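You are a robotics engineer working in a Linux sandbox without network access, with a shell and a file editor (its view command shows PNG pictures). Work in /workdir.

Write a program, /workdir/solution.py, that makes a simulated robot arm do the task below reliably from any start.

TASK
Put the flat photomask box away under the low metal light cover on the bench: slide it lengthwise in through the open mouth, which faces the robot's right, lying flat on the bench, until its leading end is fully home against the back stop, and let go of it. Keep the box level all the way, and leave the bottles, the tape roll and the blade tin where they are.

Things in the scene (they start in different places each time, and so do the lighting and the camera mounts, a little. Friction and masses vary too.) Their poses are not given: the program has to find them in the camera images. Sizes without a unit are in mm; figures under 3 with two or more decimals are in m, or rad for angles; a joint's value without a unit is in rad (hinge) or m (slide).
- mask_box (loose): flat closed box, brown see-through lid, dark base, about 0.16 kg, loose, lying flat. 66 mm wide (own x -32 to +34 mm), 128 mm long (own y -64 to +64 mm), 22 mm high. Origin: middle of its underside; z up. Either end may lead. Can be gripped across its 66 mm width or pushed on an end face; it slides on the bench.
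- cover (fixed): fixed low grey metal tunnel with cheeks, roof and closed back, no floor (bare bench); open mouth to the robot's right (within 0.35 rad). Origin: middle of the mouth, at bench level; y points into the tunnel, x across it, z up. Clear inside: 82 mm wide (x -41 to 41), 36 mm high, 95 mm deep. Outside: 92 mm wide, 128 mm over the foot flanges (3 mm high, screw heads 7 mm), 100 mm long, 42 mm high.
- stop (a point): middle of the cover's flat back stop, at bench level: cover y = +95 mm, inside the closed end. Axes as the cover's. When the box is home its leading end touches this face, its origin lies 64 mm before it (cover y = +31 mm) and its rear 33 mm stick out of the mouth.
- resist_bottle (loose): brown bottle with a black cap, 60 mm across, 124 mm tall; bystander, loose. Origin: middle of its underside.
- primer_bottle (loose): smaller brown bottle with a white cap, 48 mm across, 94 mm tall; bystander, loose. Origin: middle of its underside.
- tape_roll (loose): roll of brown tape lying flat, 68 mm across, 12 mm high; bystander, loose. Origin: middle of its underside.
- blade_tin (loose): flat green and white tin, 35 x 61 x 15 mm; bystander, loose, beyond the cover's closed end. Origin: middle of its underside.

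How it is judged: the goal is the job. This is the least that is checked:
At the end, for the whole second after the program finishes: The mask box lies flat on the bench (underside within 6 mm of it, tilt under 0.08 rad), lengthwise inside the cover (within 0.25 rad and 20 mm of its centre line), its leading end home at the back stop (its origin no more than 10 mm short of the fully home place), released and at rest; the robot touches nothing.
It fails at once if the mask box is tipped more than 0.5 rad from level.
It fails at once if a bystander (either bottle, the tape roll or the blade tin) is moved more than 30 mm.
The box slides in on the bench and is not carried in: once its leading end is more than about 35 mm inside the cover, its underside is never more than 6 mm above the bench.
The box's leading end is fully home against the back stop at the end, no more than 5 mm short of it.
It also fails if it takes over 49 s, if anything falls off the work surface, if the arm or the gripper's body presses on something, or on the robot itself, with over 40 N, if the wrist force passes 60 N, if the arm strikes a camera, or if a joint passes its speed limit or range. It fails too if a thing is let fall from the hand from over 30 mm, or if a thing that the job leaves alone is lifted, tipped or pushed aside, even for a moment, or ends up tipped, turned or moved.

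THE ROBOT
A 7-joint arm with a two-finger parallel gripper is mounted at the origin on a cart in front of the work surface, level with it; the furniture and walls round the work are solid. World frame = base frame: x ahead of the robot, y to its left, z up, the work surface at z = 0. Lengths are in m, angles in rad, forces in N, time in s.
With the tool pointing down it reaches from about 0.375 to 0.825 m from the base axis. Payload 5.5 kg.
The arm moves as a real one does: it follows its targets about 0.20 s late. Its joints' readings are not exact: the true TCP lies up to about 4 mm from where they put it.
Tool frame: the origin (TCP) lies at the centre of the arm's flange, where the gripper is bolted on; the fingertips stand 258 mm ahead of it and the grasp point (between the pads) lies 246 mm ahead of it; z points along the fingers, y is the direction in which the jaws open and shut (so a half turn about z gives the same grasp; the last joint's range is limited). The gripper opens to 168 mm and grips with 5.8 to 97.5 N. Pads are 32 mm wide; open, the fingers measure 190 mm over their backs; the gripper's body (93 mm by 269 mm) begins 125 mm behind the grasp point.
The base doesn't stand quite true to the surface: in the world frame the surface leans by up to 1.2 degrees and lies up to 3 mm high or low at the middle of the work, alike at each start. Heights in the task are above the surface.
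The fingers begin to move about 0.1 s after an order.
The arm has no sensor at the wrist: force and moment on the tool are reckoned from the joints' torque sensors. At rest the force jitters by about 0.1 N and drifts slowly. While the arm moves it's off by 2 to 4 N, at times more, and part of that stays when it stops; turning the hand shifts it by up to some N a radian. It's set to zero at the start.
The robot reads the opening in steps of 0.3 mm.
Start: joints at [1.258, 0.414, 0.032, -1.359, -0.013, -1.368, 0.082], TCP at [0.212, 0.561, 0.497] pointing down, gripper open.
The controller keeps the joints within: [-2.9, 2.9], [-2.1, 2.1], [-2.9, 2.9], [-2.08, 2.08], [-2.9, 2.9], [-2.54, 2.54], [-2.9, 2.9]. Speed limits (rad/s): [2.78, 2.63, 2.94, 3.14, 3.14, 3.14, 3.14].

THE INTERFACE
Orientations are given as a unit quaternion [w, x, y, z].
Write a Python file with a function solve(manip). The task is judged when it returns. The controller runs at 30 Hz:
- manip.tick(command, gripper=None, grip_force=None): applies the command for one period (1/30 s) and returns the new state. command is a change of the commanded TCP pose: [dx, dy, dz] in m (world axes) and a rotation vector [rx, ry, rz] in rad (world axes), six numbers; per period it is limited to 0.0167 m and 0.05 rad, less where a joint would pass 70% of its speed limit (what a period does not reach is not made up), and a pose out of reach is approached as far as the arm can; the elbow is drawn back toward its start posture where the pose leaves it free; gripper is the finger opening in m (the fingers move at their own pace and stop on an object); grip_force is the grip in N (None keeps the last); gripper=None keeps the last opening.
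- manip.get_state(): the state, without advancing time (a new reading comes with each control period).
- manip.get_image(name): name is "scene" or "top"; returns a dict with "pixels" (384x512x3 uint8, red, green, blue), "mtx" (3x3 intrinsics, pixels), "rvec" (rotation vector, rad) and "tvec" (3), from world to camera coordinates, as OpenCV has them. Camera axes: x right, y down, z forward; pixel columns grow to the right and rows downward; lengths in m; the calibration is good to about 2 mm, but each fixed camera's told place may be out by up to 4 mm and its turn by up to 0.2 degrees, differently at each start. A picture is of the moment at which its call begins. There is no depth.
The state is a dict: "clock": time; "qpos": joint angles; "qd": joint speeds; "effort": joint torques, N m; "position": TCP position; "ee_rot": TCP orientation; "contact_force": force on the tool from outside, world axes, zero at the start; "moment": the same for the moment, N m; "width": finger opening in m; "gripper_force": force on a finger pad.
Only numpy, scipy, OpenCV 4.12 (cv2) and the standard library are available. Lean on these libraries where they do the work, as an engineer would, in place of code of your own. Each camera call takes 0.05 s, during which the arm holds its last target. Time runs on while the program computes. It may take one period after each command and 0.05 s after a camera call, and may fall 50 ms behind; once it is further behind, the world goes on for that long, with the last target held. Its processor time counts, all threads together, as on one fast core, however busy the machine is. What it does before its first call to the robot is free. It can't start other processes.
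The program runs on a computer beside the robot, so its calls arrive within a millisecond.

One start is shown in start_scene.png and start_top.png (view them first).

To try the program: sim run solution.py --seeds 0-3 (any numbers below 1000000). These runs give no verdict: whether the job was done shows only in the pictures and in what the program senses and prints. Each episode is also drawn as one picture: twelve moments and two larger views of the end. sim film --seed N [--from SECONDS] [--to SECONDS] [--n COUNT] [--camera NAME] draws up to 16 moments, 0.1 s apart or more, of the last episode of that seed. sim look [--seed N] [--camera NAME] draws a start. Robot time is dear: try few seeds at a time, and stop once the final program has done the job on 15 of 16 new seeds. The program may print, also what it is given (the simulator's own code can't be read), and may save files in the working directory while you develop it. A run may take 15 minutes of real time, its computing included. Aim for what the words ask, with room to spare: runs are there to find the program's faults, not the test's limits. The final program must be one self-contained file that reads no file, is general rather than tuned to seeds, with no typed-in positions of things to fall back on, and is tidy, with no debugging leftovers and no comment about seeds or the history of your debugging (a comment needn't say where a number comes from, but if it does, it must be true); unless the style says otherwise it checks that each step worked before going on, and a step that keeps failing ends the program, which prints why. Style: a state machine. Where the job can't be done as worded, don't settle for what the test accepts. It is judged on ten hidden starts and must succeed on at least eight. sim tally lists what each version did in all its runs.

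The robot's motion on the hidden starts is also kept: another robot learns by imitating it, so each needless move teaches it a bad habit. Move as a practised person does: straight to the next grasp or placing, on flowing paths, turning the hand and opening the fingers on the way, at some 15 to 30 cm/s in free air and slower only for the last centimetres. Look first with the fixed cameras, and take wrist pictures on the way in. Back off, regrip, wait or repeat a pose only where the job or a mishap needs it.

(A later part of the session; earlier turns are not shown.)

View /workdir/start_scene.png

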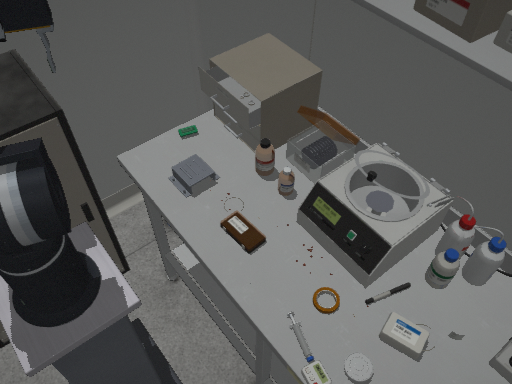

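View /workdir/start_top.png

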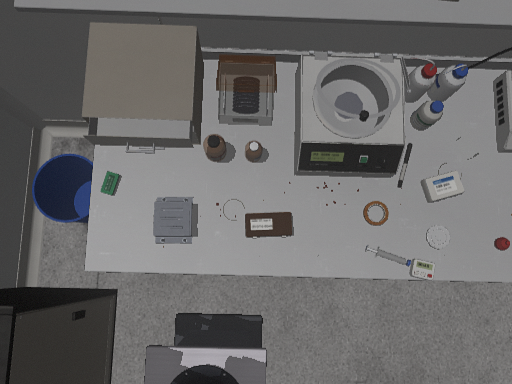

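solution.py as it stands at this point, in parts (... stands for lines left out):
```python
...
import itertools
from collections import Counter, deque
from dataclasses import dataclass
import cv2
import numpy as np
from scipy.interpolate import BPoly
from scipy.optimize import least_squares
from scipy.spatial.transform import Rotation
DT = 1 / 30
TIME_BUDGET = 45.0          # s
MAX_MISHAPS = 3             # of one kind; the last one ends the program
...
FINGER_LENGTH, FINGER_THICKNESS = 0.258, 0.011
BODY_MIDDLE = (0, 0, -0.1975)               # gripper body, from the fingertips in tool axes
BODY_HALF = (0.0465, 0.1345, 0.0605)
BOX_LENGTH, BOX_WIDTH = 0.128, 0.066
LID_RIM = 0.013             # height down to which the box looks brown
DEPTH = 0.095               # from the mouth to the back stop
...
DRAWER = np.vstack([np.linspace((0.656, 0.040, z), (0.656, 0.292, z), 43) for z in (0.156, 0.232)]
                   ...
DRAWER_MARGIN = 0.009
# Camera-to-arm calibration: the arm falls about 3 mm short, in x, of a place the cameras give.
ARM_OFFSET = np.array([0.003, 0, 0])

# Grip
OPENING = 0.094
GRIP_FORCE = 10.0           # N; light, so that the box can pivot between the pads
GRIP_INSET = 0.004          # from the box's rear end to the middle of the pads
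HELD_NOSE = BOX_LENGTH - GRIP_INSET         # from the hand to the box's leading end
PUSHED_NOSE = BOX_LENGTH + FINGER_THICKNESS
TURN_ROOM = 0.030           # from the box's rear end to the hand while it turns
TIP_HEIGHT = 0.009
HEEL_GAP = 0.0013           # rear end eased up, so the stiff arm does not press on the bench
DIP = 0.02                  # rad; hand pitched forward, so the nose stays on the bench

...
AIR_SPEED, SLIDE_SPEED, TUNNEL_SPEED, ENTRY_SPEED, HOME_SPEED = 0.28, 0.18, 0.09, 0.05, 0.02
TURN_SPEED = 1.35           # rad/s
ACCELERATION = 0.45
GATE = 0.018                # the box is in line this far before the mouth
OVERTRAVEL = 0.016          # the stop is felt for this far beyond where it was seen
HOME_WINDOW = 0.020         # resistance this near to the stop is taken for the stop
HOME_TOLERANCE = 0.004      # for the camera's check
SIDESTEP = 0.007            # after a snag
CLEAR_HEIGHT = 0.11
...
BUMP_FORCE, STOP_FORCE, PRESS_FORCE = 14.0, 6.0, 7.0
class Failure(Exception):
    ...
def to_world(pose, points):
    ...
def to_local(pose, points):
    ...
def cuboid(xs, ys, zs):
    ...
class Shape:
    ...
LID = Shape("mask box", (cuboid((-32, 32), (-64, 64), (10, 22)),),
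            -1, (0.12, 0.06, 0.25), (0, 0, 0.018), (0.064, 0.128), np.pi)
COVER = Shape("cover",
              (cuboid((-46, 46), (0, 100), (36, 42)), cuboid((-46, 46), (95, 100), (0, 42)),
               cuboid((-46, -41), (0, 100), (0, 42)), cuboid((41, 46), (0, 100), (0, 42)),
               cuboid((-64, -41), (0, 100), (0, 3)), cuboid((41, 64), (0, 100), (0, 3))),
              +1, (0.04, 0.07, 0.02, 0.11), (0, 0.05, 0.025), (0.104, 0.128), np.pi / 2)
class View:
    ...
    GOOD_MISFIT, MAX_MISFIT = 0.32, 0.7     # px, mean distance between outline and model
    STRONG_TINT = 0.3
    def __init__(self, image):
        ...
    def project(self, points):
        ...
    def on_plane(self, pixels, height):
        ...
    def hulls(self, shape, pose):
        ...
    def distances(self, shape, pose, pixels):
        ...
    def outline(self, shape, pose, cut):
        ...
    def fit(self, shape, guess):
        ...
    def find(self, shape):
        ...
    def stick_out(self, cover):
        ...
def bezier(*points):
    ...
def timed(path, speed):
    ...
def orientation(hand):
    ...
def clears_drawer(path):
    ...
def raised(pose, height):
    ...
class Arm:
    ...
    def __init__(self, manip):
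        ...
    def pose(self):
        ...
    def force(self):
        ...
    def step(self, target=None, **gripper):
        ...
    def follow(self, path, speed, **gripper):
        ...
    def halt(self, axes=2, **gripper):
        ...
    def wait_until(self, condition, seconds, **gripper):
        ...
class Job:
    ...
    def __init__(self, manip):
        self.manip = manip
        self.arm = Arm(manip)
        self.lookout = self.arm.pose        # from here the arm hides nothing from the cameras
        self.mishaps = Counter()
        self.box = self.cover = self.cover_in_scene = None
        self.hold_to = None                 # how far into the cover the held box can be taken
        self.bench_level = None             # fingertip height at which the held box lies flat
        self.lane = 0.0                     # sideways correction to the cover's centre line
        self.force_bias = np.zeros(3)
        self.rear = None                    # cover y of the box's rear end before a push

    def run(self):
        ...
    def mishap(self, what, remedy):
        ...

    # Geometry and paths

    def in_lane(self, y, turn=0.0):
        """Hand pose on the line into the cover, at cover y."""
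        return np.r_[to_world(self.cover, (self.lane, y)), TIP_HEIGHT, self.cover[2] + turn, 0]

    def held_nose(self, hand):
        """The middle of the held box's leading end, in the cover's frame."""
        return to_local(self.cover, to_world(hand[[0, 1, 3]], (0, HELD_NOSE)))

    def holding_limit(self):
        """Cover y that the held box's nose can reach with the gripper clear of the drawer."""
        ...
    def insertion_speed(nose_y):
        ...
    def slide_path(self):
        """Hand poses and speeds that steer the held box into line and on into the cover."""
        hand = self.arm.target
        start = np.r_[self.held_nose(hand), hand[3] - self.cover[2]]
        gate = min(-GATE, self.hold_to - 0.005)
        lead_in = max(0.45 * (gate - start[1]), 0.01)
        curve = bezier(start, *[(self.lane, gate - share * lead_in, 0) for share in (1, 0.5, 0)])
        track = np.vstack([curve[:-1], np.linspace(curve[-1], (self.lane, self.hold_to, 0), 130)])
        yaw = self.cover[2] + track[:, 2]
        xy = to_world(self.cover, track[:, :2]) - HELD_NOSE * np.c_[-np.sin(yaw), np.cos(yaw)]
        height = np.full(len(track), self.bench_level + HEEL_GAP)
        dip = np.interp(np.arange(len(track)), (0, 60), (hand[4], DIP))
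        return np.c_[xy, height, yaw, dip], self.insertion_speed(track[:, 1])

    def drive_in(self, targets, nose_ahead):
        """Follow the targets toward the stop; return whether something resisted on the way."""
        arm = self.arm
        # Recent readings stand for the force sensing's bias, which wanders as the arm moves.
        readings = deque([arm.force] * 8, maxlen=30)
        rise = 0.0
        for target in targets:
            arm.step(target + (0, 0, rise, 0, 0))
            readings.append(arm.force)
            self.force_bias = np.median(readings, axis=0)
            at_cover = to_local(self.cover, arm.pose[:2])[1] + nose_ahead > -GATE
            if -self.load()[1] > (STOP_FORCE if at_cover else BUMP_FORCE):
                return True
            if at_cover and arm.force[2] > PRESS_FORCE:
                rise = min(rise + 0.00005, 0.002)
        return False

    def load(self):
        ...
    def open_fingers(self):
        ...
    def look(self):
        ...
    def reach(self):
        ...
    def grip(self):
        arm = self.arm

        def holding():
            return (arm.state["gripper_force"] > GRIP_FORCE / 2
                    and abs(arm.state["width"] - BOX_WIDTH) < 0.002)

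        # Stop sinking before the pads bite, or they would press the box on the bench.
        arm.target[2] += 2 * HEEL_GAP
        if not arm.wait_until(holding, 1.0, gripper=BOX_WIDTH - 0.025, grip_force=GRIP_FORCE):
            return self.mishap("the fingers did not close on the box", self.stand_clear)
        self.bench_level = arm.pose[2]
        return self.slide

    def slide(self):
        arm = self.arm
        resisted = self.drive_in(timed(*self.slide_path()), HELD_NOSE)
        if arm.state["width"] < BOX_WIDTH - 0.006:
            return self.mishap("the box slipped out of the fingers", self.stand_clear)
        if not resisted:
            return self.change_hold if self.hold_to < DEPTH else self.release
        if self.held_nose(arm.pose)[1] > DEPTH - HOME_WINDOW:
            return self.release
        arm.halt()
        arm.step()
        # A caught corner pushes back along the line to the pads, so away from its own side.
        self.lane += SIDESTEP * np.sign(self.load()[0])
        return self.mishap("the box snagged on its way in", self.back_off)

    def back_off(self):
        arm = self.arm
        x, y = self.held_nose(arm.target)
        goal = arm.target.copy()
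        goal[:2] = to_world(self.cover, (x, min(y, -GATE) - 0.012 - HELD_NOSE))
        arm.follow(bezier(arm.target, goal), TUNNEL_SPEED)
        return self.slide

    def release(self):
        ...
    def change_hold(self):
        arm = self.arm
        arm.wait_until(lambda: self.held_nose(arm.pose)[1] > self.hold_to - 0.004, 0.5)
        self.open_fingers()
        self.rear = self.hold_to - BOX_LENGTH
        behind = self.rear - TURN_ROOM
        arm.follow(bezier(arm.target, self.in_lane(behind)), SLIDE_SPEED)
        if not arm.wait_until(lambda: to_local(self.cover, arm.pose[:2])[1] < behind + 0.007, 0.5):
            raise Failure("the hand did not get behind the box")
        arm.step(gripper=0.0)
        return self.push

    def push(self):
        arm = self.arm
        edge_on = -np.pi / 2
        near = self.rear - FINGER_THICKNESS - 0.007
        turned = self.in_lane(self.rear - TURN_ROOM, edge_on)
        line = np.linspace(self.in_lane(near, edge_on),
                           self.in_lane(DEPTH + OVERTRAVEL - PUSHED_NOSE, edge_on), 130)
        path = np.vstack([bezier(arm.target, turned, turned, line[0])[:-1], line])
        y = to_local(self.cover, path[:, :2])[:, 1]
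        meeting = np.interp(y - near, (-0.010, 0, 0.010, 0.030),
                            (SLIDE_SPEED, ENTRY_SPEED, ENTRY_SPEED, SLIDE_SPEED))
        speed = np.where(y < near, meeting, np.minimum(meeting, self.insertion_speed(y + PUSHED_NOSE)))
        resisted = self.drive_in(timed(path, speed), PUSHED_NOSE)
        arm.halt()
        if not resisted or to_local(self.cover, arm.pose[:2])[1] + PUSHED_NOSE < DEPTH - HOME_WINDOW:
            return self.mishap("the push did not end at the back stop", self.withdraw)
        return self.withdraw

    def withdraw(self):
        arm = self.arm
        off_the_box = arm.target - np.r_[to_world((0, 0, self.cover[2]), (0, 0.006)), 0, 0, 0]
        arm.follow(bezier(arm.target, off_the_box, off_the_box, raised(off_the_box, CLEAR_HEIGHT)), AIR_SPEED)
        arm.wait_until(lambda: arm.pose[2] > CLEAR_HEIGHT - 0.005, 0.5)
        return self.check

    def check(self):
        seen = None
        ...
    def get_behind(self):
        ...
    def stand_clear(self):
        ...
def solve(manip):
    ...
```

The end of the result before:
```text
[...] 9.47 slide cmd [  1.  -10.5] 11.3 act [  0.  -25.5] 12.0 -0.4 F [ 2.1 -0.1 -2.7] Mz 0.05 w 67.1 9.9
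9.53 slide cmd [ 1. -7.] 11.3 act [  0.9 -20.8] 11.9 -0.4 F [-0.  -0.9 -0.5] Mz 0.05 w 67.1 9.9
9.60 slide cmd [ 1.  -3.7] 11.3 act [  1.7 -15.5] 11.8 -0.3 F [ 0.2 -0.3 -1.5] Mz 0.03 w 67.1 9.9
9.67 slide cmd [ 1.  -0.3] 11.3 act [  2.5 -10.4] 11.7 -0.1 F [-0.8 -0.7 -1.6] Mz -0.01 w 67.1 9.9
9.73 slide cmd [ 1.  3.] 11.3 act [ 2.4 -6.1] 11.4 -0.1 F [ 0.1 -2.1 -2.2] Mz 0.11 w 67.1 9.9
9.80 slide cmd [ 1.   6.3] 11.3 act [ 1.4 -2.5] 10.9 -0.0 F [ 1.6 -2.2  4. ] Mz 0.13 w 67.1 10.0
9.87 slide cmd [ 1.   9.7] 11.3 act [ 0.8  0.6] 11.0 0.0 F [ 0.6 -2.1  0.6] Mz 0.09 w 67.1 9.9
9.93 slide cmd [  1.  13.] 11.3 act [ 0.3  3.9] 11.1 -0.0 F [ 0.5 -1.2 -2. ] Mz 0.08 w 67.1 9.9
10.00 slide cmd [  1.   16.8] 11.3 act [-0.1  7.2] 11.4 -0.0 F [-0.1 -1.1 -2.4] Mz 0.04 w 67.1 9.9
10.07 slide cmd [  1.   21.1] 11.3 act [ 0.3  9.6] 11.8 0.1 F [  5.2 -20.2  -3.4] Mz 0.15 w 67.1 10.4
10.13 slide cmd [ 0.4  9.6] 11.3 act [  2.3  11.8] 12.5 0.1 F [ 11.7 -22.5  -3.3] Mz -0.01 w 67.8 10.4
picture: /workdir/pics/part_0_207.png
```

```bash
cd /workdir; python3 - <<'E'
s=open('solution.py').read()
def rep(a,b):
    global s
    assert s.count(a)==1,a
    s=s.replace(a,b)
rep("        self.force_bias = np.zeros(3)\n","        self.skew = 0.0                     # how far snags have twisted the box in the grip\n        self.force_bias = np.zeros(3)\n")
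rep("to_world(hand[[0, 1, 3]], (0, HELD_NOSE))","to_world(hand[[0, 1, 3]] + (0, 0, self.skew), (0, HELD_NOSE))")
rep("hand[3] - self.cover[2]]","hand[3] + self.skew - self.cover[2]]")
rep("np.c_[xy, height, yaw, dip]","np.c_[xy, height, yaw - self.skew, dip]")
rep("        self.bench_level = arm.pose[2]\n","        self.bench_level, self.skew = arm.pose[2], 0.0\n")
rep('''        resisted = self.drive_in(timed(*''','''        width = arm.state["width"]
        resisted = self.drive_in(timed(*''')
rep('''        arm.halt()
        arm.step()
        # A caught corner pushes back along the line to the pads, so away from its own side.
        self.lane += SIDESTEP * np.sign(self.load()[0])
        return self.mishap("the box snagged on its way in", self.back_off)

    def back_off(self):
        arm = self.arm
        x, y = self.held_nose(arm.target)
        goal = arm.target.copy()
        goal[:2] = to_world(self.cover, (x, min(y, -GATE) - 0.012 - HELD_NOSE))
        arm.follow(bezier(arm.target, goal), TUNNEL_SPEED)
''','''        arm.halt()
        arm.step()
        arm.step()
        # A caught corner pushes back along the line to the pads, so toward the free side.
        # It also twists the box in the grip, which wedges the fingers apart.
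        free_side = np.sign(self.load()[0])
        self.lane += free_side * SIDESTEP
        self.skew += free_side * (arm.state["width"] - width) / PAD_LEVER
        return self.mishap("the box snagged on its way in", self.back_off)

    def back_off(self):
        arm = self.arm
        distance = max(self.held_nose(arm.target)[1] + GATE, 0) + 0.015
        arm.follow(bezier(arm.target, self.drawn_back(distance)), TUNNEL_SPEED)
''')
rep('''    def held_nose(''','''    def drawn_back(self, distance):
        """The present target, moved straight away from the cover."""
        return self.arm.target - np.r_[to_world((0, 0, self.cover[2]), (0, distance)), 0, 0, 0]

    def held_nose(''')
rep("off_the_box = arm.target - np.r_[to_world((0, 0, self.cover[2]), (0, 0.006)), 0, 0, 0]","off_the_box = self.drawn_back(0.006)")
rep("HELD_NOSE = ","PAD_LEVER = 0.015           # length over which a pad bears on the box\nHELD_NOSE = ")
open('solution.py','w').write(s)
E
for k in 1 2; do cat solution.py inj$k.py dev_tail.py > dev.py; sim run dev.py --seeds $((k==1?200:207)) | tee o.txt;  python3 summ.py; done
```

```text
seed 200: ran (15.22 s)
  peaks (forces smoothed over 0.04 s; joint_speed as a share of its limit): {'wrist_N': 21.22, 'joint_speed': 0.38}
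  printed:
    the box snagged on its way in; trying again
    the box is home: 34 mm of it stick out
    log 3af3a4
seed 200 drawn, picture: /workdir/pics/film_31_200.png
1 run
200 slide>back_>slide>chang>push>withd t=13.9 cov [ 512.   83. -229.] stop 98.5 out 33.9 faredge 37.5 heel 2.9 Fz 11 Fzin 1 F 23 reachF 5 w 66.3
seed 207: ran (18.6 s)
  peaks (forces smoothed over 0.04 s; joint_speed as a share of its limit): {'wrist_N': 24.08, 'joint_speed': 0.38}
  printed:
    the box snagged on its way in; trying again
    the box snagged on its way in; trying again
    the box is short of home; trying again
    the box is home: 33 mm of it stick out
    log 82dac2
seed 207 drawn, picture: /workdir/pics/film_32_207.png
1 run
207 slide>back_>slide>back_>slide>relea>withd>get_b>push>withd t=17.2 cov [492.  65.  47.] stop 99.8 out 33.3 faredge 32.8 heel 2.5 Fz 6 Fzin -0 F 26 reachF 5 w 67.3
```

```bash
cd /workdir; python3 - <<'E'
s=open('solution.py').read()
def rep(a,b):
    global s
    assert s.count(a)==1,a
    s=s.replace(a,b)
rep('''        arm.follow(bezier(arm.target, self.drawn_back(distance)), TUNNEL_SPEED)
''','''        arm.follow(bezier(arm.target, self.drawn_back(distance)), TUNNEL_SPEED)
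        self.hold_to = self.holding_limit()
''')
rep('''        for target in targets:
            arm.step(target + (0''','''        for target in [*targets, *[targets[-1]] * 3]:      # the arm arrives late
            arm.step(target + (0''')
rep("        arm.wait_until(lambda: self.held_nose(arm.pose)[1] > self.hold_to - 0.004, 0.5)\n","")
open('solution.py','w').write(s)
E
cat solution.py; python3 -m pyflakes solution.py 2>&1 | head
```

```text
"""Slide the photomask box under the light cover.

The box is pinched lightly by its rear end, which stays outside the cover, and
is steered over the bench and home in one stroke. Where the wide gripper body
would meet the open drawer behind the cover, the stroke ends early; the hand
lets go, turns edge-on and pushes the box the rest of the way.

    LOOK -> REACH -> GRIP -> SLIDE -> RELEASE -------------> WITHDRAW -> CHECK
                                   -> CHANGE_HOLD -> PUSH ->

Mishaps: a bump in REACH or a bad GRIP leads through STAND_CLEAR to a new LOOK,
a snag in SLIDE through BACK_OFF to a new SLIDE, a box short of home in CHECK
through GET_BEHIND to a PUSH.

Flat poses are (x, y, yaw); at yaw 0 a thing's long axis points along world +y.
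Hand poses are (x, y, z, yaw, dip) of the point between the fingertips.
"""
import itertools
from collections import Counter, deque
from dataclasses import dataclass

import cv2
import numpy as np
from scipy.interpolate import BPoly
from scipy.optimize import least_squares
from scipy.spatial.transform import Rotation

DT = 1 / 30
TIME_BUDGET = 45.0          # s
MAX_MISHAPS = 3             # of one kind; the last one ends the program

# Sizes, m
FINGER_LENGTH, FINGER_THICKNESS = 0.258, 0.011
BODY_MIDDLE = (0, 0, -0.1975)               # gripper body, from the fingertips in tool axes
BODY_HALF = (0.0465, 0.1345, 0.0605)
BOX_LENGTH, BOX_WIDTH = 0.128, 0.066
LID_RIM = 0.013             # height down to which the box looks brown
DEPTH = 0.095               # from the mouth to the back stop

# Fixed furniture: points on the front and the handle of the open drawer at the
# back of the bench, triangulated with the two cameras.
DRAWER = np.vstack([np.linspace((0.656, 0.040, z), (0.656, 0.292, z), 43) for z in (0.156, 0.232)]
                   + [np.linspace((0.628, 0.129, 0.182), (0.628, 0.207, 0.182), 14)])
DRAWER_MARGIN = 0.009

# Camera-to-arm calibration: the arm falls about 3 mm short, in x, of a place the cameras give.
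ARM_OFFSET = np.array([0.003, 0, 0])

# Grip
OPENING = 0.094
GRIP_FORCE = 10.0           # N; light, so that the box can pivot between the pads
GRIP_INSET = 0.004          # from the box's rear end to the middle of the pads
PAD_LEVER = 0.015           # length over which a pad bears on the box
HELD_NOSE = BOX_LENGTH - GRIP_INSET         # from the hand to the box's leading end
PUSHED_NOSE = BOX_LENGTH + FINGER_THICKNESS
TURN_ROOM = 0.030           # from the box's rear end to the hand while it turns
TIP_HEIGHT = 0.009
HEEL_GAP = 0.0013           # rear end eased up, so the stiff arm does not press on the bench
DIP = 0.02                  # rad; hand pitched forward, so the nose stays on the bench

# Motion
AIR_SPEED, SLIDE_SPEED, TUNNEL_SPEED, ENTRY_SPEED, HOME_SPEED = 0.28, 0.18, 0.09, 0.05, 0.02
TURN_SPEED = 1.35           # rad/s
ACCELERATION = 0.45
GATE = 0.018                # the box is in line this far before the mouth
OVERTRAVEL = 0.016          # the stop is felt for this far beyond where it was seen
HOME_WINDOW = 0.020         # resistance this near to the stop is taken for the stop
HOME_TOLERANCE = 0.004      # for the camera's check
SIDESTEP = 0.007            # after a snag
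CLEAR_HEIGHT = 0.11

# Forces, N
BUMP_FORCE, STOP_FORCE, PRESS_FORCE = 14.0, 6.0, 7.0


class Failure(Exception):
    """The job cannot go on; the message says why."""


def to_world(pose, points):
    c, s = np.cos(pose[2]), np.sin(pose[2])
    return np.asarray(points) @ np.array([[c, s], [-s, c]]) + pose[:2]


def to_local(pose, points):
    c, s = np.cos(pose[2]), np.sin(pose[2])
    return (np.asarray(points) - pose[:2]) @ np.array([[c, -s], [s, c]])


# ---------------------------------------------------------------- vision

def cuboid(xs, ys, zs):
    """Corners in m of a cuboid whose extents are given in mm."""
    return np.array(list(itertools.product(xs, ys, zs))) / 1000


@dataclass(frozen=True)
class Shape:
    name: str
    parts: tuple            # cuboids that make up the silhouette
    tint: int               # +1 bluer than the bench, -1 redder
    thresholds: tuple       # tints at which to look for it
    middle: tuple           # middle of the silhouette in the thing's own frame
    size: tuple             # sides of its footprint, shorter first
    yaw_step: float         # turn after which the footprint looks about the same


LID = Shape("mask box", (cuboid((-32, 32), (-64, 64), (10, 22)),),
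            -1, (0.12, 0.06, 0.25), (0, 0, 0.018), (0.064, 0.128), np.pi)
COVER = Shape("cover",
              (cuboid((-46, 46), (0, 100), (36, 42)), cuboid((-46, 46), (95, 100), (0, 42)),
               cuboid((-46, -41), (0, 100), (0, 42)), cuboid((41, 46), (0, 100), (0, 42)),
               cuboid((-64, -41), (0, 100), (0, 3)), cuboid((41, 64), (0, 100), (0, 3))),
              +1, (0.04, 0.07, 0.02, 0.11), (0, 0.05, 0.025), (0.104, 0.128), np.pi / 2)


class View:
    """One calibrated picture, reduced to its blue-to-red ratio, which shadows hardly change."""

    GOOD_MISFIT, MAX_MISFIT = 0.32, 0.7     # px, mean distance between outline and model
    STRONG_TINT = 0.3

    def __init__(self, image):
        self.mtx = np.asarray(image["mtx"], float)
        self.rot = cv2.Rodrigues(np.asarray(image["rvec"], float))[0]
        self.eye = -self.rot.T @ np.ravel(image["tvec"])
        rgb = image["pixels"].astype(np.float32) + 8
        blue = np.log(rgb[..., 2] / rgb[..., 0])
        brightness = rgb[::4, ::4, 1]
        blue -= np.median(blue[::4, ::4][brightness >= np.percentile(brightness, 70)])
        # Vivid blue or green things, such as the tin, are not grey metal.
        vivid = cv2.dilate((blue > self.STRONG_TINT).astype(np.uint8), np.ones((3, 3), np.uint8))
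        self.blue = np.where(vivid, 0, blue)

    def project(self, points):
        q = (points - self.eye) @ self.rot.T @ self.mtx.T
        return q[:, :2] / q[:, 2:]

    def on_plane(self, pixels, height):
        rays = np.c_[pixels, np.ones(len(pixels))] @ np.linalg.inv(self.mtx).T @ self.rot
        return (self.eye + rays * (height - self.eye[2]) / rays[:, 2:])[:, :2]

    def hulls(self, shape, pose):
        for part in shape.parts:
            pixels = self.project(np.c_[to_world(pose, part[:, :2]), part[:, 2]])
            yield pixels[cv2.convexHull(pixels.astype(np.float32), returnPoints=False).ravel()]

    def distances(self, shape, pose, pixels):
        """Signed distance of each pixel from the shape's silhouette."""
        per_part = []
        for hull in self.hulls(shape, pose):
            edges = np.roll(hull, -1, axis=0) - hull
            normals = edges[:, ::-1] * (1, -1) / np.linalg.norm(edges, axis=1, keepdims=True)
            per_part.append((normals @ pixels.T - (normals * hull).sum(1)[:, None]).max(0))
        return np.min(per_part, axis=0)

    def outline(self, shape, pose, cut):
        """Sub-pixel outline of the tinted patch near the expected silhouette, or None.

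        The outline is drawn where the tint is the share `cut` of the way from bench to patch.
        """
        inside = np.zeros(self.blue.shape, np.uint8)
        for hull in self.hulls(shape, pose):
            cv2.fillConvexPoly(inside, np.rint(hull).astype(np.int32), 1)
        if not inside.any():
            return None
        near = cv2.dilate(inside, np.ones((13, 13), np.uint8))
        x, y, w, h = cv2.boundingRect(near)
        window = np.s_[y:y + h, x:x + w]
        tint, inside, near = shape.tint * self.blue[window], inside[window] > 0, near[window] > 0
        level = min(np.median(tint[inside]), self.STRONG_TINT)
        bench = np.median(tint[near & ~inside])
        tint = np.where(near, np.minimum(tint, level), bench).astype(np.float32)
        mask = cv2.resize(tint, None, fx=4, fy=4) > bench + cut * (level - bench)
        mask = cv2.morphologyEx(mask.astype(np.uint8), cv2.MORPH_CLOSE,
                                cv2.getStructuringElement(cv2.MORPH_ELLIPSE, (9, 9)))
        contours = cv2.findContours(mask, cv2.RETR_EXTERNAL, cv2.CHAIN_APPROX_NONE)[0]
        patch = max(contours, key=cv2.contourArea, default=None)
        if patch is None or cv2.contourArea(patch) < 0.6 * 16 * inside.sum():
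            return None
        return (patch[::4, 0] + 0.5) / 4 - 0.5 + (x, y)

    def fit(self, shape, guess):
        """Pose near the guess at which the shape matches the picture, or None."""
        best, least = None, self.MAX_MISFIT
        for cut in (0.45, 0.65, 0.8):       # higher cuts shed shadows tinted by coloured light
            pixels = self.outline(shape, guess, cut)
            if pixels is None:
                continue
            # The fourth unknown is the outline's uniform swelling in px.
            result = least_squares(lambda p: self.distances(shape, p, pixels) - p[3], np.r_[guess, 0],
                                   loss="soft_l1", f_scale=0.4, x_scale=(0.002, 0.002, 0.04, 1),
                                   ftol=1e-3, max_nfev=20)
            misfit = np.mean(np.minimum(np.abs(result.fun), 2))
            if misfit < least and abs(result.x[3]) < 1:
                best, least = result.x[:3], misfit
            if least < self.GOOD_MISFIT:
                break
        return best

    def find(self, shape):
        """Search the arm's reach for a patch of the shape's tint and size, and fit the shape."""
        tint = cv2.GaussianBlur(shape.tint * self.blue, (0, 0), 0.8)
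        for threshold in shape.thresholds:
            mask = cv2.morphologyEx((tint > threshold).astype(np.uint8), cv2.MORPH_OPEN,
                                    np.ones((3, 3), np.uint8))
            for contour in cv2.findContours(mask, cv2.RETR_LIST, cv2.CHAIN_APPROX_SIMPLE)[0]:
                if cv2.contourArea(contour) < 200:
                    continue
                footprint = self.on_plane(contour[:, 0], shape.middle[2]).astype(np.float32)
                centre, sides, degrees = cv2.minAreaRect(footprint)
                in_reach = centre[0] > 0 and 0.35 < np.hypot(*centre) < 0.825
                if not in_reach or not np.allclose(sorted(sides), shape.size, atol=0.02):
                    continue
                yaw = np.radians(degrees) + (np.pi / 2 if sides[0] > sides[1] else 0)
                yaw = (yaw + shape.yaw_step / 2) % shape.yaw_step - shape.yaw_step / 2
                origin = to_world(np.r_[centre, yaw], np.negative(shape.middle[:2]))
                pose = self.fit(shape, np.r_[origin, yaw])
                if pose is not None:
                    return pose
        return None

    def stick_out(self, cover):
        """How far the lid sticks out of the cover's mouth, or None if its end is not seen."""
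        rows, columns = np.nonzero(-self.blue > LID.thresholds[0])
        x, y = to_local(cover, self.on_plane(np.c_[columns, rows], LID_RIM)).T
        y = np.sort(y[(np.abs(x) < 0.022) & (y < 0) & (y > -BOX_LENGTH - 0.02)])
        # The lid is a dense run of pixels; stains on the bench are sparse.
        dense = np.flatnonzero(y[20:] - y[:-20] < 0.007) if len(y) > 40 else []
        return -y[dense[0] + 2] if len(dense) else None


# ---------------------------------------------------------------- motion

def bezier(*points):
    return BPoly(np.array(points, float)[:, None, :], [0, 1])(np.linspace(0, 1, 200))


def timed(path, speed):
    """One pose per control period along a path, from rest to rest, within a speed limit."""
    steps = np.diff(path, axis=0)
    lengths = np.linalg.norm(steps[:, :4] * (1, 1, 1, 0.08), axis=1) + 1e-9
    turn_limit = TURN_SPEED * lengths / (np.abs(steps[:, 3]) + 1e-12)
    v = np.minimum(speed, np.r_[turn_limit, 0])
    v[0] = 0
    for i, length in enumerate(lengths):
        v[i + 1] = min(v[i + 1], np.sqrt(v[i] ** 2 + 2 * ACCELERATION * length))
    for i, length in reversed(list(enumerate(lengths))):
        v[i] = min(v[i], np.sqrt(v[i + 1] ** 2 + 2 * ACCELERATION * length))
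    times = np.r_[0, np.cumsum(2 * lengths / (v[:-1] + v[1:]))]
    ticks = np.arange(DT, times[-1] + DT, DT)
    return np.column_stack([np.interp(ticks, times, column) for column in path.T])


def orientation(hand):
    """Tool orientation for one hand pose or many; at yaw 0 the jaws open along world x."""
    down = Rotation.from_matrix([[0, 1, 0], [1, 0, 0], [0, 0, -1]])
    return Rotation.from_euler("xz", hand[..., [4, 3]] * (-1, 1)) * down


def clears_drawer(path):
    in_tool_axes = (DRAWER - path[:, None, :3]) @ orientation(path).as_matrix()
    outside = np.maximum(np.abs(in_tool_axes - BODY_MIDDLE) - BODY_HALF, 0)
    return np.linalg.norm(outside, axis=2).min() > DRAWER_MARGIN


def raised(pose, height):
    return np.r_[pose[:2], height, pose[3], 0]


class Arm:
    """Drives the fingertips by absolute hand poses."""

    def __init__(self, manip):
        self.manip = manip
        self.state = manip.get_state()
        self.forces = deque([self.state["contact_force"]], maxlen=2)
        self.tcp = np.array(self.state["position"])
        self.turn = Rotation.from_quat(self.state["ee_rot"], scalar_first=True)
        self.target = self.pose

    @property
    def pose(self):
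        """The measured hand pose, with the dip left out."""
        axes = Rotation.from_quat(self.state["ee_rot"], scalar_first=True).as_matrix()
        tip = self.state["position"] + FINGER_LENGTH * axes[:, 2]
        return np.r_[tip, np.arctan2(axes[1, 1], axes[0, 1]), 0]

    @property
    def force(self):
        return np.mean(self.forces, axis=0)

    def step(self, target=None, **gripper):
        if target is not None:
            self.target = np.array(target)
        turn = orientation(self.target)
        tcp = self.target[:3] - turn.apply((0, 0, FINGER_LENGTH))
        command = np.r_[tcp - self.tcp, (turn * self.turn.inv()).as_rotvec()]
        self.state = self.manip.tick(command, **gripper)
        self.tcp, self.turn = tcp, turn
        self.forces.append(self.state["contact_force"])

    def follow(self, path, speed, **gripper):
        for target in timed(path, speed):
            self.step(target, **gripper)

    def halt(self, axes=2, **gripper):
        """Draw the target, which runs ahead, back to the hand in x and y (or x, y and z)."""
        goal = np.r_[self.pose[:axes], self.target[axes:]]
        steps = int(np.linalg.norm(goal - self.target) / 0.014) + 1
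        for target in np.linspace(self.target, goal, steps + 1)[1:]:
            self.step(target, **gripper)

    def wait_until(self, condition, seconds, **gripper):
        for _ in range(round(seconds / DT)):
            self.step(**gripper)
            if condition():
                return True
        return False


# ---------------------------------------------------------------- the job

class Job:
    """The state machine: each state is a method that returns the next state."""

    def __init__(self, manip):
        self.manip = manip
        self.arm = Arm(manip)
        self.lookout = self.arm.pose        # from here the arm hides nothing from the cameras
        self.mishaps = Counter()
        self.box = self.cover = self.cover_in_scene = None
        self.hold_to = None                 # how far into the cover the held box can be taken
        self.bench_level = None             # fingertip height at which the held box lies flat
        self.lane = 0.0                     # sideways correction to the cover's centre line
        self.skew = 0.0                     # how far snags have twisted the box in the grip
        self.force_bias = np.zeros(3)
        self.rear = None                    # cover y of the box's rear end before a push

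    def run(self):
        state = self.look
        while state is not None:
            if self.arm.state["clock"] > TIME_BUDGET:
                raise Failure("out of time")
            state = state()

    def mishap(self, what, remedy):
        self.mishaps[what] += 1
        if self.mishaps[what] >= MAX_MISHAPS:
            raise Failure(f"{what}, {MAX_MISHAPS} times")
        print(f"{what}; trying again")
        return remedy

    # Geometry and paths

    def in_lane(self, y, turn=0.0):
        """Hand pose on the line into the cover, at cover y."""
        return np.r_[to_world(self.cover, (self.lane, y)), TIP_HEIGHT, self.cover[2] + turn, 0]

    def drawn_back(self, distance):
        """The present target, moved straight away from the cover."""
        return self.arm.target - np.r_[to_world((0, 0, self.cover[2]), (0, distance)), 0, 0, 0]

    def held_nose(self, hand):
        """The middle of the held box's leading end, in the cover's frame."""
        return to_local(self.cover, to_world(hand[[0, 1, 3]] + (0, 0, self.skew), (0, HELD_NOSE)))

    def holding_limit(self):
        """Cover y that the held box's nose can reach with the gripper clear of the drawer."""
        approach = np.linspace(self.in_lane(-0.25), self.in_lane(DEPTH - HELD_NOSE + 0.003), 60)
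        approach[:, 4] = np.linspace(0, DIP, len(approach))
        if clears_drawer(approach):
            return DEPTH + OVERTRAVEL
        for nose in np.arange(DEPTH / 2, -0.08, -0.005):
            hold = np.linspace(approach[0], self.in_lane(nose - HELD_NOSE) + (0, 0, 0, 0, DIP), 12)
            behind = nose - BOX_LENGTH - TURN_ROOM
            turn = np.linspace(self.in_lane(behind), self.in_lane(behind, -np.pi / 2), 20)
            if clears_drawer(np.vstack([hold, turn])):
                return nose
        raise Failure("the drawer leaves the gripper no room in front of the cover")

    @staticmethod
    def insertion_speed(nose_y):
        """Slow where the box may meet something: at the mouth and at the stop."""
        return np.interp(nose_y, (-0.06, -0.008, 0.012, 0.03, DEPTH - 0.028, DEPTH - 0.005),
                         (SLIDE_SPEED, ENTRY_SPEED, ENTRY_SPEED, TUNNEL_SPEED, TUNNEL_SPEED, HOME_SPEED))

    def slide_path(self):
        """Hand poses and speeds that steer the held box into line and on into the cover."""
        hand = self.arm.target
        start = np.r_[self.held_nose(hand), hand[3] + self.skew - self.cover[2]]
        gate = min(-GATE, self.hold_to - 0.005)
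        lead_in = max(0.45 * (gate - start[1]), 0.01)
        curve = bezier(start, *[(self.lane, gate - share * lead_in, 0) for share in (1, 0.5, 0)])
        track = np.vstack([curve[:-1], np.linspace(curve[-1], (self.lane, self.hold_to, 0), 130)])
        yaw = self.cover[2] + track[:, 2]
        xy = to_world(self.cover, track[:, :2]) - HELD_NOSE * np.c_[-np.sin(yaw), np.cos(yaw)]
        height = np.full(len(track), self.bench_level + HEEL_GAP)
        dip = np.interp(np.arange(len(track)), (0, 60), (hand[4], DIP))
        return np.c_[xy, height, yaw - self.skew, dip], self.insertion_speed(track[:, 1])

    def drive_in(self, targets, nose_ahead):
        """Follow the targets toward the stop; return whether something resisted on the way."""
        arm = self.arm
        # Recent readings stand for the force sensing's bias, which wanders as the arm moves.
        readings = deque([arm.force] * 8, maxlen=30)
        rise = 0.0
        for target in [*targets, *[targets[-1]] * 3]:      # the arm arrives late
            arm.step(target + (0, 0, rise, 0, 0))
            readings.append(arm.force)
            self.force_bias = np.median(readings, axis=0)
            at_cover = to_local(self.cover, arm.pose[:2])[1] + nose_ahead > -GATE
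            if -self.load()[1] > (STOP_FORCE if at_cover else BUMP_FORCE):
                return True
            if at_cover and arm.force[2] > PRESS_FORCE:
                rise = min(rise + 0.00005, 0.002)
        return False

    def load(self):
        """Horizontal force on the hand, in the cover's axes."""
        return to_local((0, 0, self.cover[2]), (self.arm.force - self.force_bias)[:2])

    def open_fingers(self):
        arm = self.arm
        if not arm.wait_until(lambda: arm.state["width"] > BOX_WIDTH + 0.006, 1.0, gripper=OPENING):
            raise Failure("the fingers did not open")

    # States

    def look(self):
        top, scene = [View(self.manip.get_image(name)) for name in ("top", "scene")]
        shapes = (LID, COVER)
        poses = [top.find(shape) for shape in shapes]
        for shape, pose in zip(shapes, poses):
            if pose is None:
                return self.mishap(f"the {shape.name} was not found", self.look)
        # The cameras' errors are independent: go nearly halfway to what the second one sees.
        seconds = [scene.fit(shape, pose) for shape, pose in zip(shapes, poses)]
        shifts = [second - pose for second, pose in zip(seconds, poses) if second is not None]
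        shift = ARM_OFFSET + (0.45 * np.mean(shifts, axis=0) if shifts else 0)
        self.box, self.cover = poses[0] + shift, poses[1] + shift
        self.cover_in_scene = seconds[1]
        self.hold_to = self.holding_limit()
        return self.reach

    def reach(self):
        arm = self.arm
        grasp = np.r_[to_world(self.box, (0, GRIP_INSET - BOX_LENGTH / 2)), TIP_HEIGHT, self.box[2], 0]
        start = arm.target
        above = raised(grasp, min(start[2], CLEAR_HEIGHT))
        # Swing round the base, where a straight line would pass too close to it.
        via = (start + raised(grasp, start[2])) / 2
        via[:2] *= (np.hypot(*start[:2]) + np.hypot(*grasp[:2])) / 2 / np.hypot(*via[:2])
        path = bezier(start, via, above, raised(grasp, 0.7 * above[2]), grasp)
        speed = np.interp(path[:, 2] - TIP_HEIGHT, (0.003, 0.08), (0.04, AIR_SPEED))
        for target in timed(path, speed):
            arm.step(target, gripper=OPENING)
            if np.linalg.norm(arm.force) > BUMP_FORCE:
                arm.halt(axes=3)
                return self.mishap("the hand bumped into something", self.stand_clear)
        if not arm.wait_until(lambda: np.linalg.norm((arm.pose - grasp)[:3]) < 0.004, 1.0):
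            return self.mishap("the hand did not get to the box", self.stand_clear)
        return self.grip

    def grip(self):
        arm = self.arm

        def holding():
            return (arm.state["gripper_force"] > GRIP_FORCE / 2
                    and abs(arm.state["width"] - BOX_WIDTH) < 0.002)

        # Stop sinking before the pads bite, or they would press the box on the bench.
        arm.target[2] += 2 * HEEL_GAP
        if not arm.wait_until(holding, 1.0, gripper=BOX_WIDTH - 0.025, grip_force=GRIP_FORCE):
            return self.mishap("the fingers did not close on the box", self.stand_clear)
        self.bench_level, self.skew = arm.pose[2], 0.0
        return self.slide

    def slide(self):
        arm = self.arm
        width = arm.state["width"]
        resisted = self.drive_in(timed(*self.slide_path()), HELD_NOSE)
        if arm.state["width"] < BOX_WIDTH - 0.006:
            return self.mishap("the box slipped out of the fingers", self.stand_clear)
        if not resisted:
            return self.change_hold if self.hold_to < DEPTH else self.release
        if self.held_nose(arm.pose)[1] > DEPTH - HOME_WINDOW:
            return self.release
        arm.halt()
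        arm.step()
        arm.step()
        # A caught corner pushes back along the line to the pads, so toward the free side.
        # It also twists the box in the grip, which wedges the fingers apart.
        free_side = np.sign(self.load()[0])
        self.lane += free_side * SIDESTEP
        self.skew += free_side * (arm.state["width"] - width) / PAD_LEVER
        return self.mishap("the box snagged on its way in", self.back_off)

    def back_off(self):
        arm = self.arm
        distance = max(self.held_nose(arm.target)[1] + GATE, 0) + 0.015
        arm.follow(bezier(arm.target, self.drawn_back(distance)), TUNNEL_SPEED)
        self.hold_to = self.holding_limit()
        return self.slide

    def release(self):
        self.arm.halt(gripper=OPENING)
        self.open_fingers()
        return self.withdraw

    def change_hold(self):
        arm = self.arm
        self.open_fingers()
        self.rear = self.hold_to - BOX_LENGTH
        behind = self.rear - TURN_ROOM
        arm.follow(bezier(arm.target, self.in_lane(behind)), SLIDE_SPEED)
        if not arm.wait_until(lambda: to_local(self.cover, arm.pose[:2])[1] < behind + 0.007, 0.5):
            raise Failure("the hand did not get behind the box")
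        arm.step(gripper=0.0)
        return self.push

    def push(self):
        arm = self.arm
        edge_on = -np.pi / 2
        near = self.rear - FINGER_THICKNESS - 0.007
        turned = self.in_lane(self.rear - TURN_ROOM, edge_on)
        line = np.linspace(self.in_lane(near, edge_on),
                           self.in_lane(DEPTH + OVERTRAVEL - PUSHED_NOSE, edge_on), 130)
        path = np.vstack([bezier(arm.target, turned, turned, line[0])[:-1], line])
        y = to_local(self.cover, path[:, :2])[:, 1]
        meeting = np.interp(y - near, (-0.010, 0, 0.010, 0.030),
                            (SLIDE_SPEED, ENTRY_SPEED, ENTRY_SPEED, SLIDE_SPEED))
        speed = np.where(y < near, meeting, np.minimum(meeting, self.insertion_speed(y + PUSHED_NOSE)))
        resisted = self.drive_in(timed(path, speed), PUSHED_NOSE)
        arm.halt()
        if not resisted or to_local(self.cover, arm.pose[:2])[1] + PUSHED_NOSE < DEPTH - HOME_WINDOW:
            return self.mishap("the push did not end at the back stop", self.withdraw)
        return self.withdraw

    def withdraw(self):
        arm = self.arm
        off_the_box = self.drawn_back(0.006)
        arm.follow(bezier(arm.target, off_the_box, off_the_box, raised(off_the_box, CLEAR_HEIGHT)), AIR_SPEED)
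        arm.wait_until(lambda: arm.pose[2] > CLEAR_HEIGHT - 0.005, 0.5)
        return self.check

    def check(self):
        seen = None
        if self.cover_in_scene is not None:
            seen = View(self.manip.get_image("scene")).stick_out(self.cover_in_scene)
        if seen is None:
            raise Failure("the camera could not confirm that the box is home")
        if seen > BOX_LENGTH - DEPTH + HOME_TOLERANCE:
            self.rear = -seen
            return self.mishap("the box is short of home", self.get_behind)
        print(f"the box is home: {seen * 1000:.0f} mm of it stick out")
        return None

    def get_behind(self):
        arm = self.arm
        goal = self.in_lane(self.rear - TURN_ROOM, -np.pi / 2)
        above = raised(goal, CLEAR_HEIGHT)
        arm.follow(bezier(arm.target, above), AIR_SPEED, gripper=0.0)
        arm.follow(bezier(above, goal), SLIDE_SPEED)
        return self.push

    def stand_clear(self):
        arm = self.arm
        arm.wait_until(lambda: arm.state["width"] > OPENING - 0.005, 1.0, gripper=OPENING)
        high = raised(arm.target, self.lookout[2])
        arm.follow(bezier(arm.target, high, high, self.lookout), AIR_SPEED)
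        return self.look


def solve(manip):
    cv2.setNumThreads(1)
    try:
        Job(manip).run()
    except Failure as failure:
        print(f"gave up: {failure}")
```

```bash
cd /workdir; sim run solution.py --seeds 1000-1007 | grep -v printed:
```

```text
seed 1000: ran (11.52 s)
  peaks (forces smoothed over 0.04 s; joint_speed as a share of its limit): {'wrist_N': 10.73, 'joint_speed': 0.26}
    the box is home: 32 mm of it stick out
seed 1001: ran (11.45 s)
  peaks (forces smoothed over 0.04 s; joint_speed as a share of its limit): {'wrist_N': 13.35, 'joint_speed': 0.25}
    the box is home: 33 mm of it stick out
seed 1002: ran (10.85 s)
  peaks (forces smoothed over 0.04 s; joint_speed as a share of its limit): {'wrist_N': 13.02, 'joint_speed': 0.24}
    the box is home: 33 mm of it stick out
seed 1003: ran (10.58 s)
  peaks (forces smoothed over 0.04 s; joint_speed as a share of its limit): {'wrist_N': 16.86, 'joint_speed': 0.25}
    the box is home: 32 mm of it stick out
seed 1004: ran (10.35 s)
  peaks (forces smoothed over 0.04 s; joint_speed as a share of its limit): {'wrist_N': 17.06, 'joint_speed': 0.25}
    the box is home: 34 mm of it stick out
seed 1005: ran (10.62 s)
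  peaks (forces smoothed over 0.04 s; joint_speed as a share of its limit): {'wrist_N': 18.32, 'joint_speed': 0.24}
    the box is home: 32 mm of it stick out
seed 1006: ran (11.38 s)
  peaks (forces smoothed over 0.04 s; joint_speed as a share of its limit): {'wrist_N': 15.28, 'joint_speed': 0.23}
    the box is home: 34 mm of it stick out
seed 1007: ran (10.58 s)
  peaks (forces smoothed over 0.04 s; joint_speed as a share of its limit): {'wrist_N': 11.2, 'joint_speed': 0.23}
    the box is home: 32 mm of it stick out
seed 1000 drawn, picture: /workdir/pics/film_40_1000.png
seed 1001 drawn, picture: /workdir/pics/film_40_1001.png
seed 1002 drawn, picture: /workdir/pics/film_40_1002.png
seed 1003 drawn, picture: /workdir/pics/film_40_1003.png
seed 1004 drawn, picture: /workdir/pics/film_40_1004.png
seed 1005 drawn, picture: /workdir/pics/film_40_1005.png
seed 1006 drawn, picture: /workdir/pics/film_40_1006.png
seed 1007 drawn, picture: /workdir/pics/film_40_1007.png
8 run
```

```bash
cd /workdir; sim run solution.py --seeds 1008-1015 | grep -v -e printed: -e drawn; sim tally; python3 - <<'E'
import cv2,glob,numpy as np
ims=[]
for s in range(1000,1016):
    f=sorted(glob.glob(f'/workdir/pics/film_*_{s}.png'))[-1]; im=cv2.imread(f)[675:,600:][110:310,150:390]
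    im=cv2.convertScaleAbs(cv2.resize(im,None,fx=2,fy=2,interpolation=cv2.INTER_CUBIC),alpha=1.3); cv2.putText(im,str(s),(5,25),0,.8,(0,0,255),2); ims.append(im)
cv2.imwrite('/workdir/v.png',np.vstack([np.hstack(ims[i:i+4]) for i in range(0,16,4)]))
E
```

View /workdir/v.png

```text
seed 1008: ran (13.68 s)
  peaks (forces smoothed over 0.04 s; joint_speed as a share of its limit): {'wrist_N': 18.13, 'joint_speed': 0.39}
    the box is home: 34 mm of it stick out
seed 1009: ran (10.78 s)
  peaks (forces smoothed over 0.04 s; joint_speed as a share of its limit): {'wrist_N': 12.14, 'joint_speed': 0.24}
    the box is home: 34 mm of it stick out
seed 1010: ran (10.78 s)
  peaks (forces smoothed over 0.04 s; joint_speed as a share of its limit): {'wrist_N': 15.94, 'joint_speed': 0.25}
    the box is home: 32 mm of it stick out
seed 1011: ran (11.02 s)
  peaks (forces smoothed over 0.04 s; joint_speed as a share of its limit): {'wrist_N': 10.53, 'joint_speed': 0.34}
    the box is home: 35 mm of it stick out
seed 1012: ran (13.77 s, 0.05 s of it while the program computed)
  peaks (forces smoothed over 0.04 s; joint_speed as a share of its limit): {'wrist_N': 17.75, 'joint_speed': 0.39}
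    the box is home: 34 mm of it stick out
seed 1013: ran (13.82 s)
  peaks (forces smoothed over 0.04 s; joint_speed as a share of its limit): {'wrist_N': 13.95, 'joint_speed': 0.39}
    the box is home: 31 mm of it stick out
seed 1014: ran (14.18 s)
  peaks (forces smoothed over 0.04 s; joint_speed as a share of its limit): {'wrist_N': 18.49, 'joint_speed': 0.39}
    the box is home: 33 mm of it stick out
seed 1015: ran (11.75 s)
  peaks (forces smoothed over 0.04 s; joint_speed as a share of its limit): {'wrist_N': 12.98, 'joint_speed': 0.27}
    the box is home: 35 mm of it stick out
8 run
versions 1-3: 13 runs
version 4, probe.py: 1 runs, on seeds 0; peak wrist force 26 N, highest fall 0 mm, largest shift of a thing to be left alone 0 mm
version 5, probe.py: 1 runs, on seeds 1; peak wrist force 13 N, highest fall 1 mm, largest shift of a thing to be left alone 0 mm
version 6, dev.py: 1 runs, on seeds 0; peak wrist force 22 N, highest fall 0 mm, largest shift of a thing to be left alone 0 mm
version 7, dev.py: 2 runs, on seeds 23,82; peak wrist force 18 N, highest fall 0 mm, largest shift of a thing to be left alone 0 mm
version 8, dev.py: 8 runs, on seeds 200-207; peak wrist force 19 N, highest fall 0 mm, largest shift of a thing to be left alone 0 mm
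version 9, dev.py: 1 runs, on seeds 202; peak wrist force 19 N, highest fall 0 mm, largest shift of a thing to be left alone 0 mm
version 10, dev.py: 1 runs, on seeds 207; peak wrist force 23 N, highest fall 0 mm, largest shift of a thing to be left alone 0 mm
version 11, dev.py: 1 runs, on seeds 200; peak wrist force 21 N, highest fall 0 mm, largest shift of a thing to be left alone 0 mm
version 12, dev.py: 1 runs, on seeds 207; peak wrist force 24 N, highest fall 0 mm, largest shift of a thing to be left alone 0 mm
version 13, dev.py: 1 runs, on seeds 200; peak wrist force 21 N, highest fall 0 mm, largest shift of a thing to be left alone 0 mm
version 14, dev.py: 1 runs, on seeds 207; peak wrist force 24 N, highest fall 0 mm, largest shift of a thing to be left alone 0 mm
version 15, solution.py as it stands: 16 runs, on seeds 1000-1015; peak wrist force 18 N, highest fall 0 mm, largest shift of a thing to be left alone 0 mm
```

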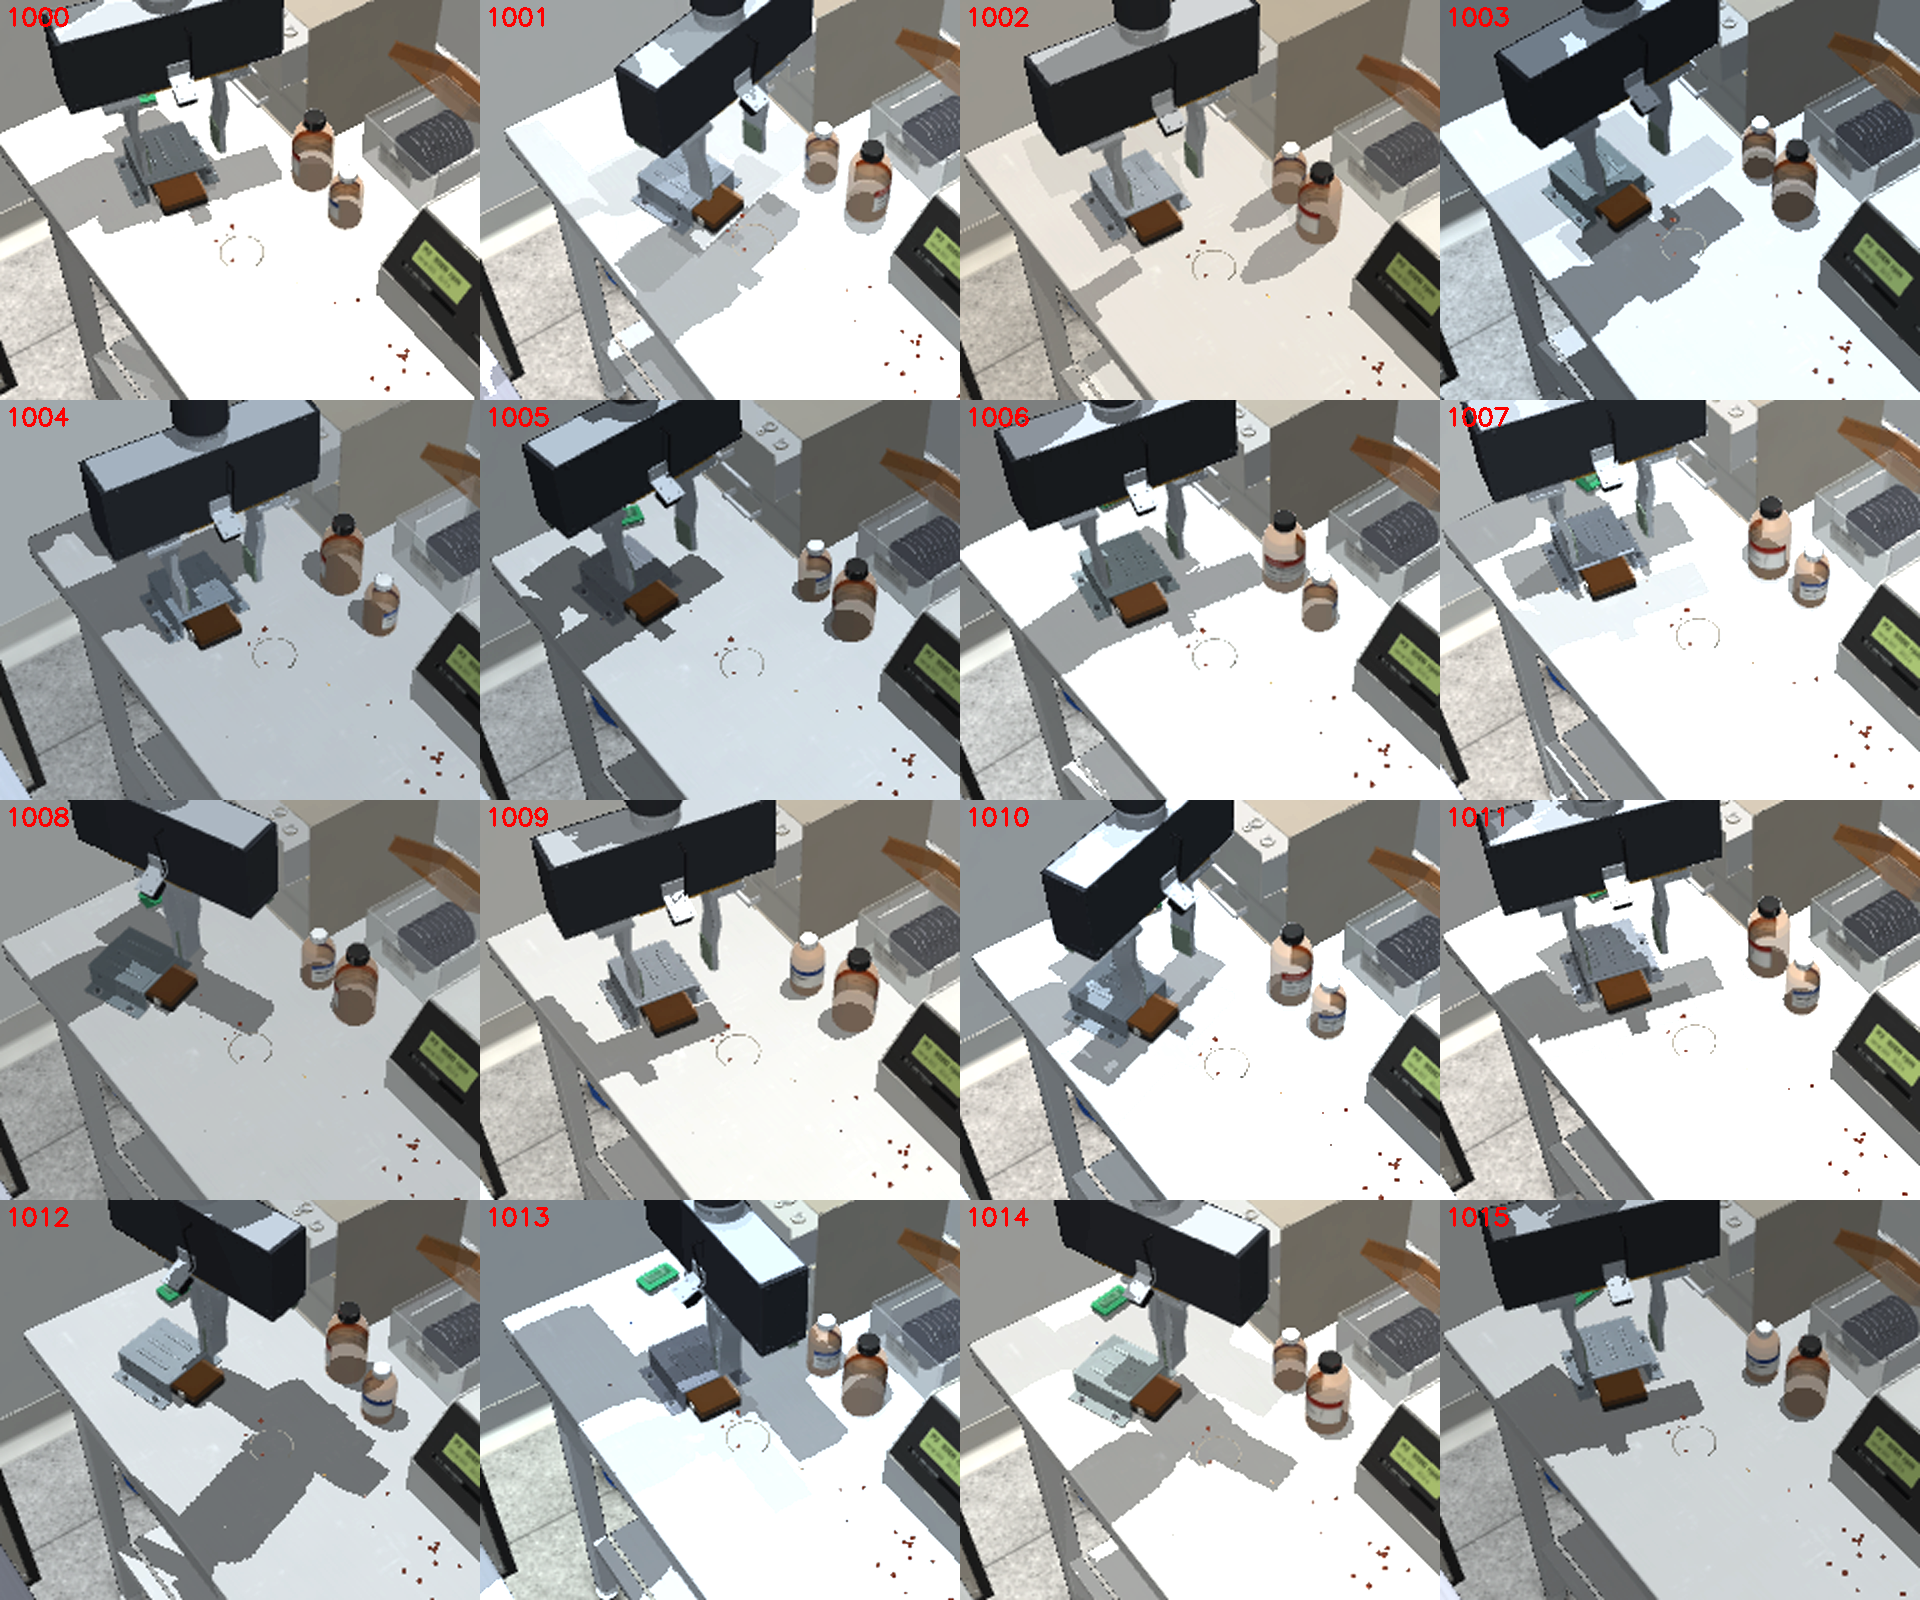

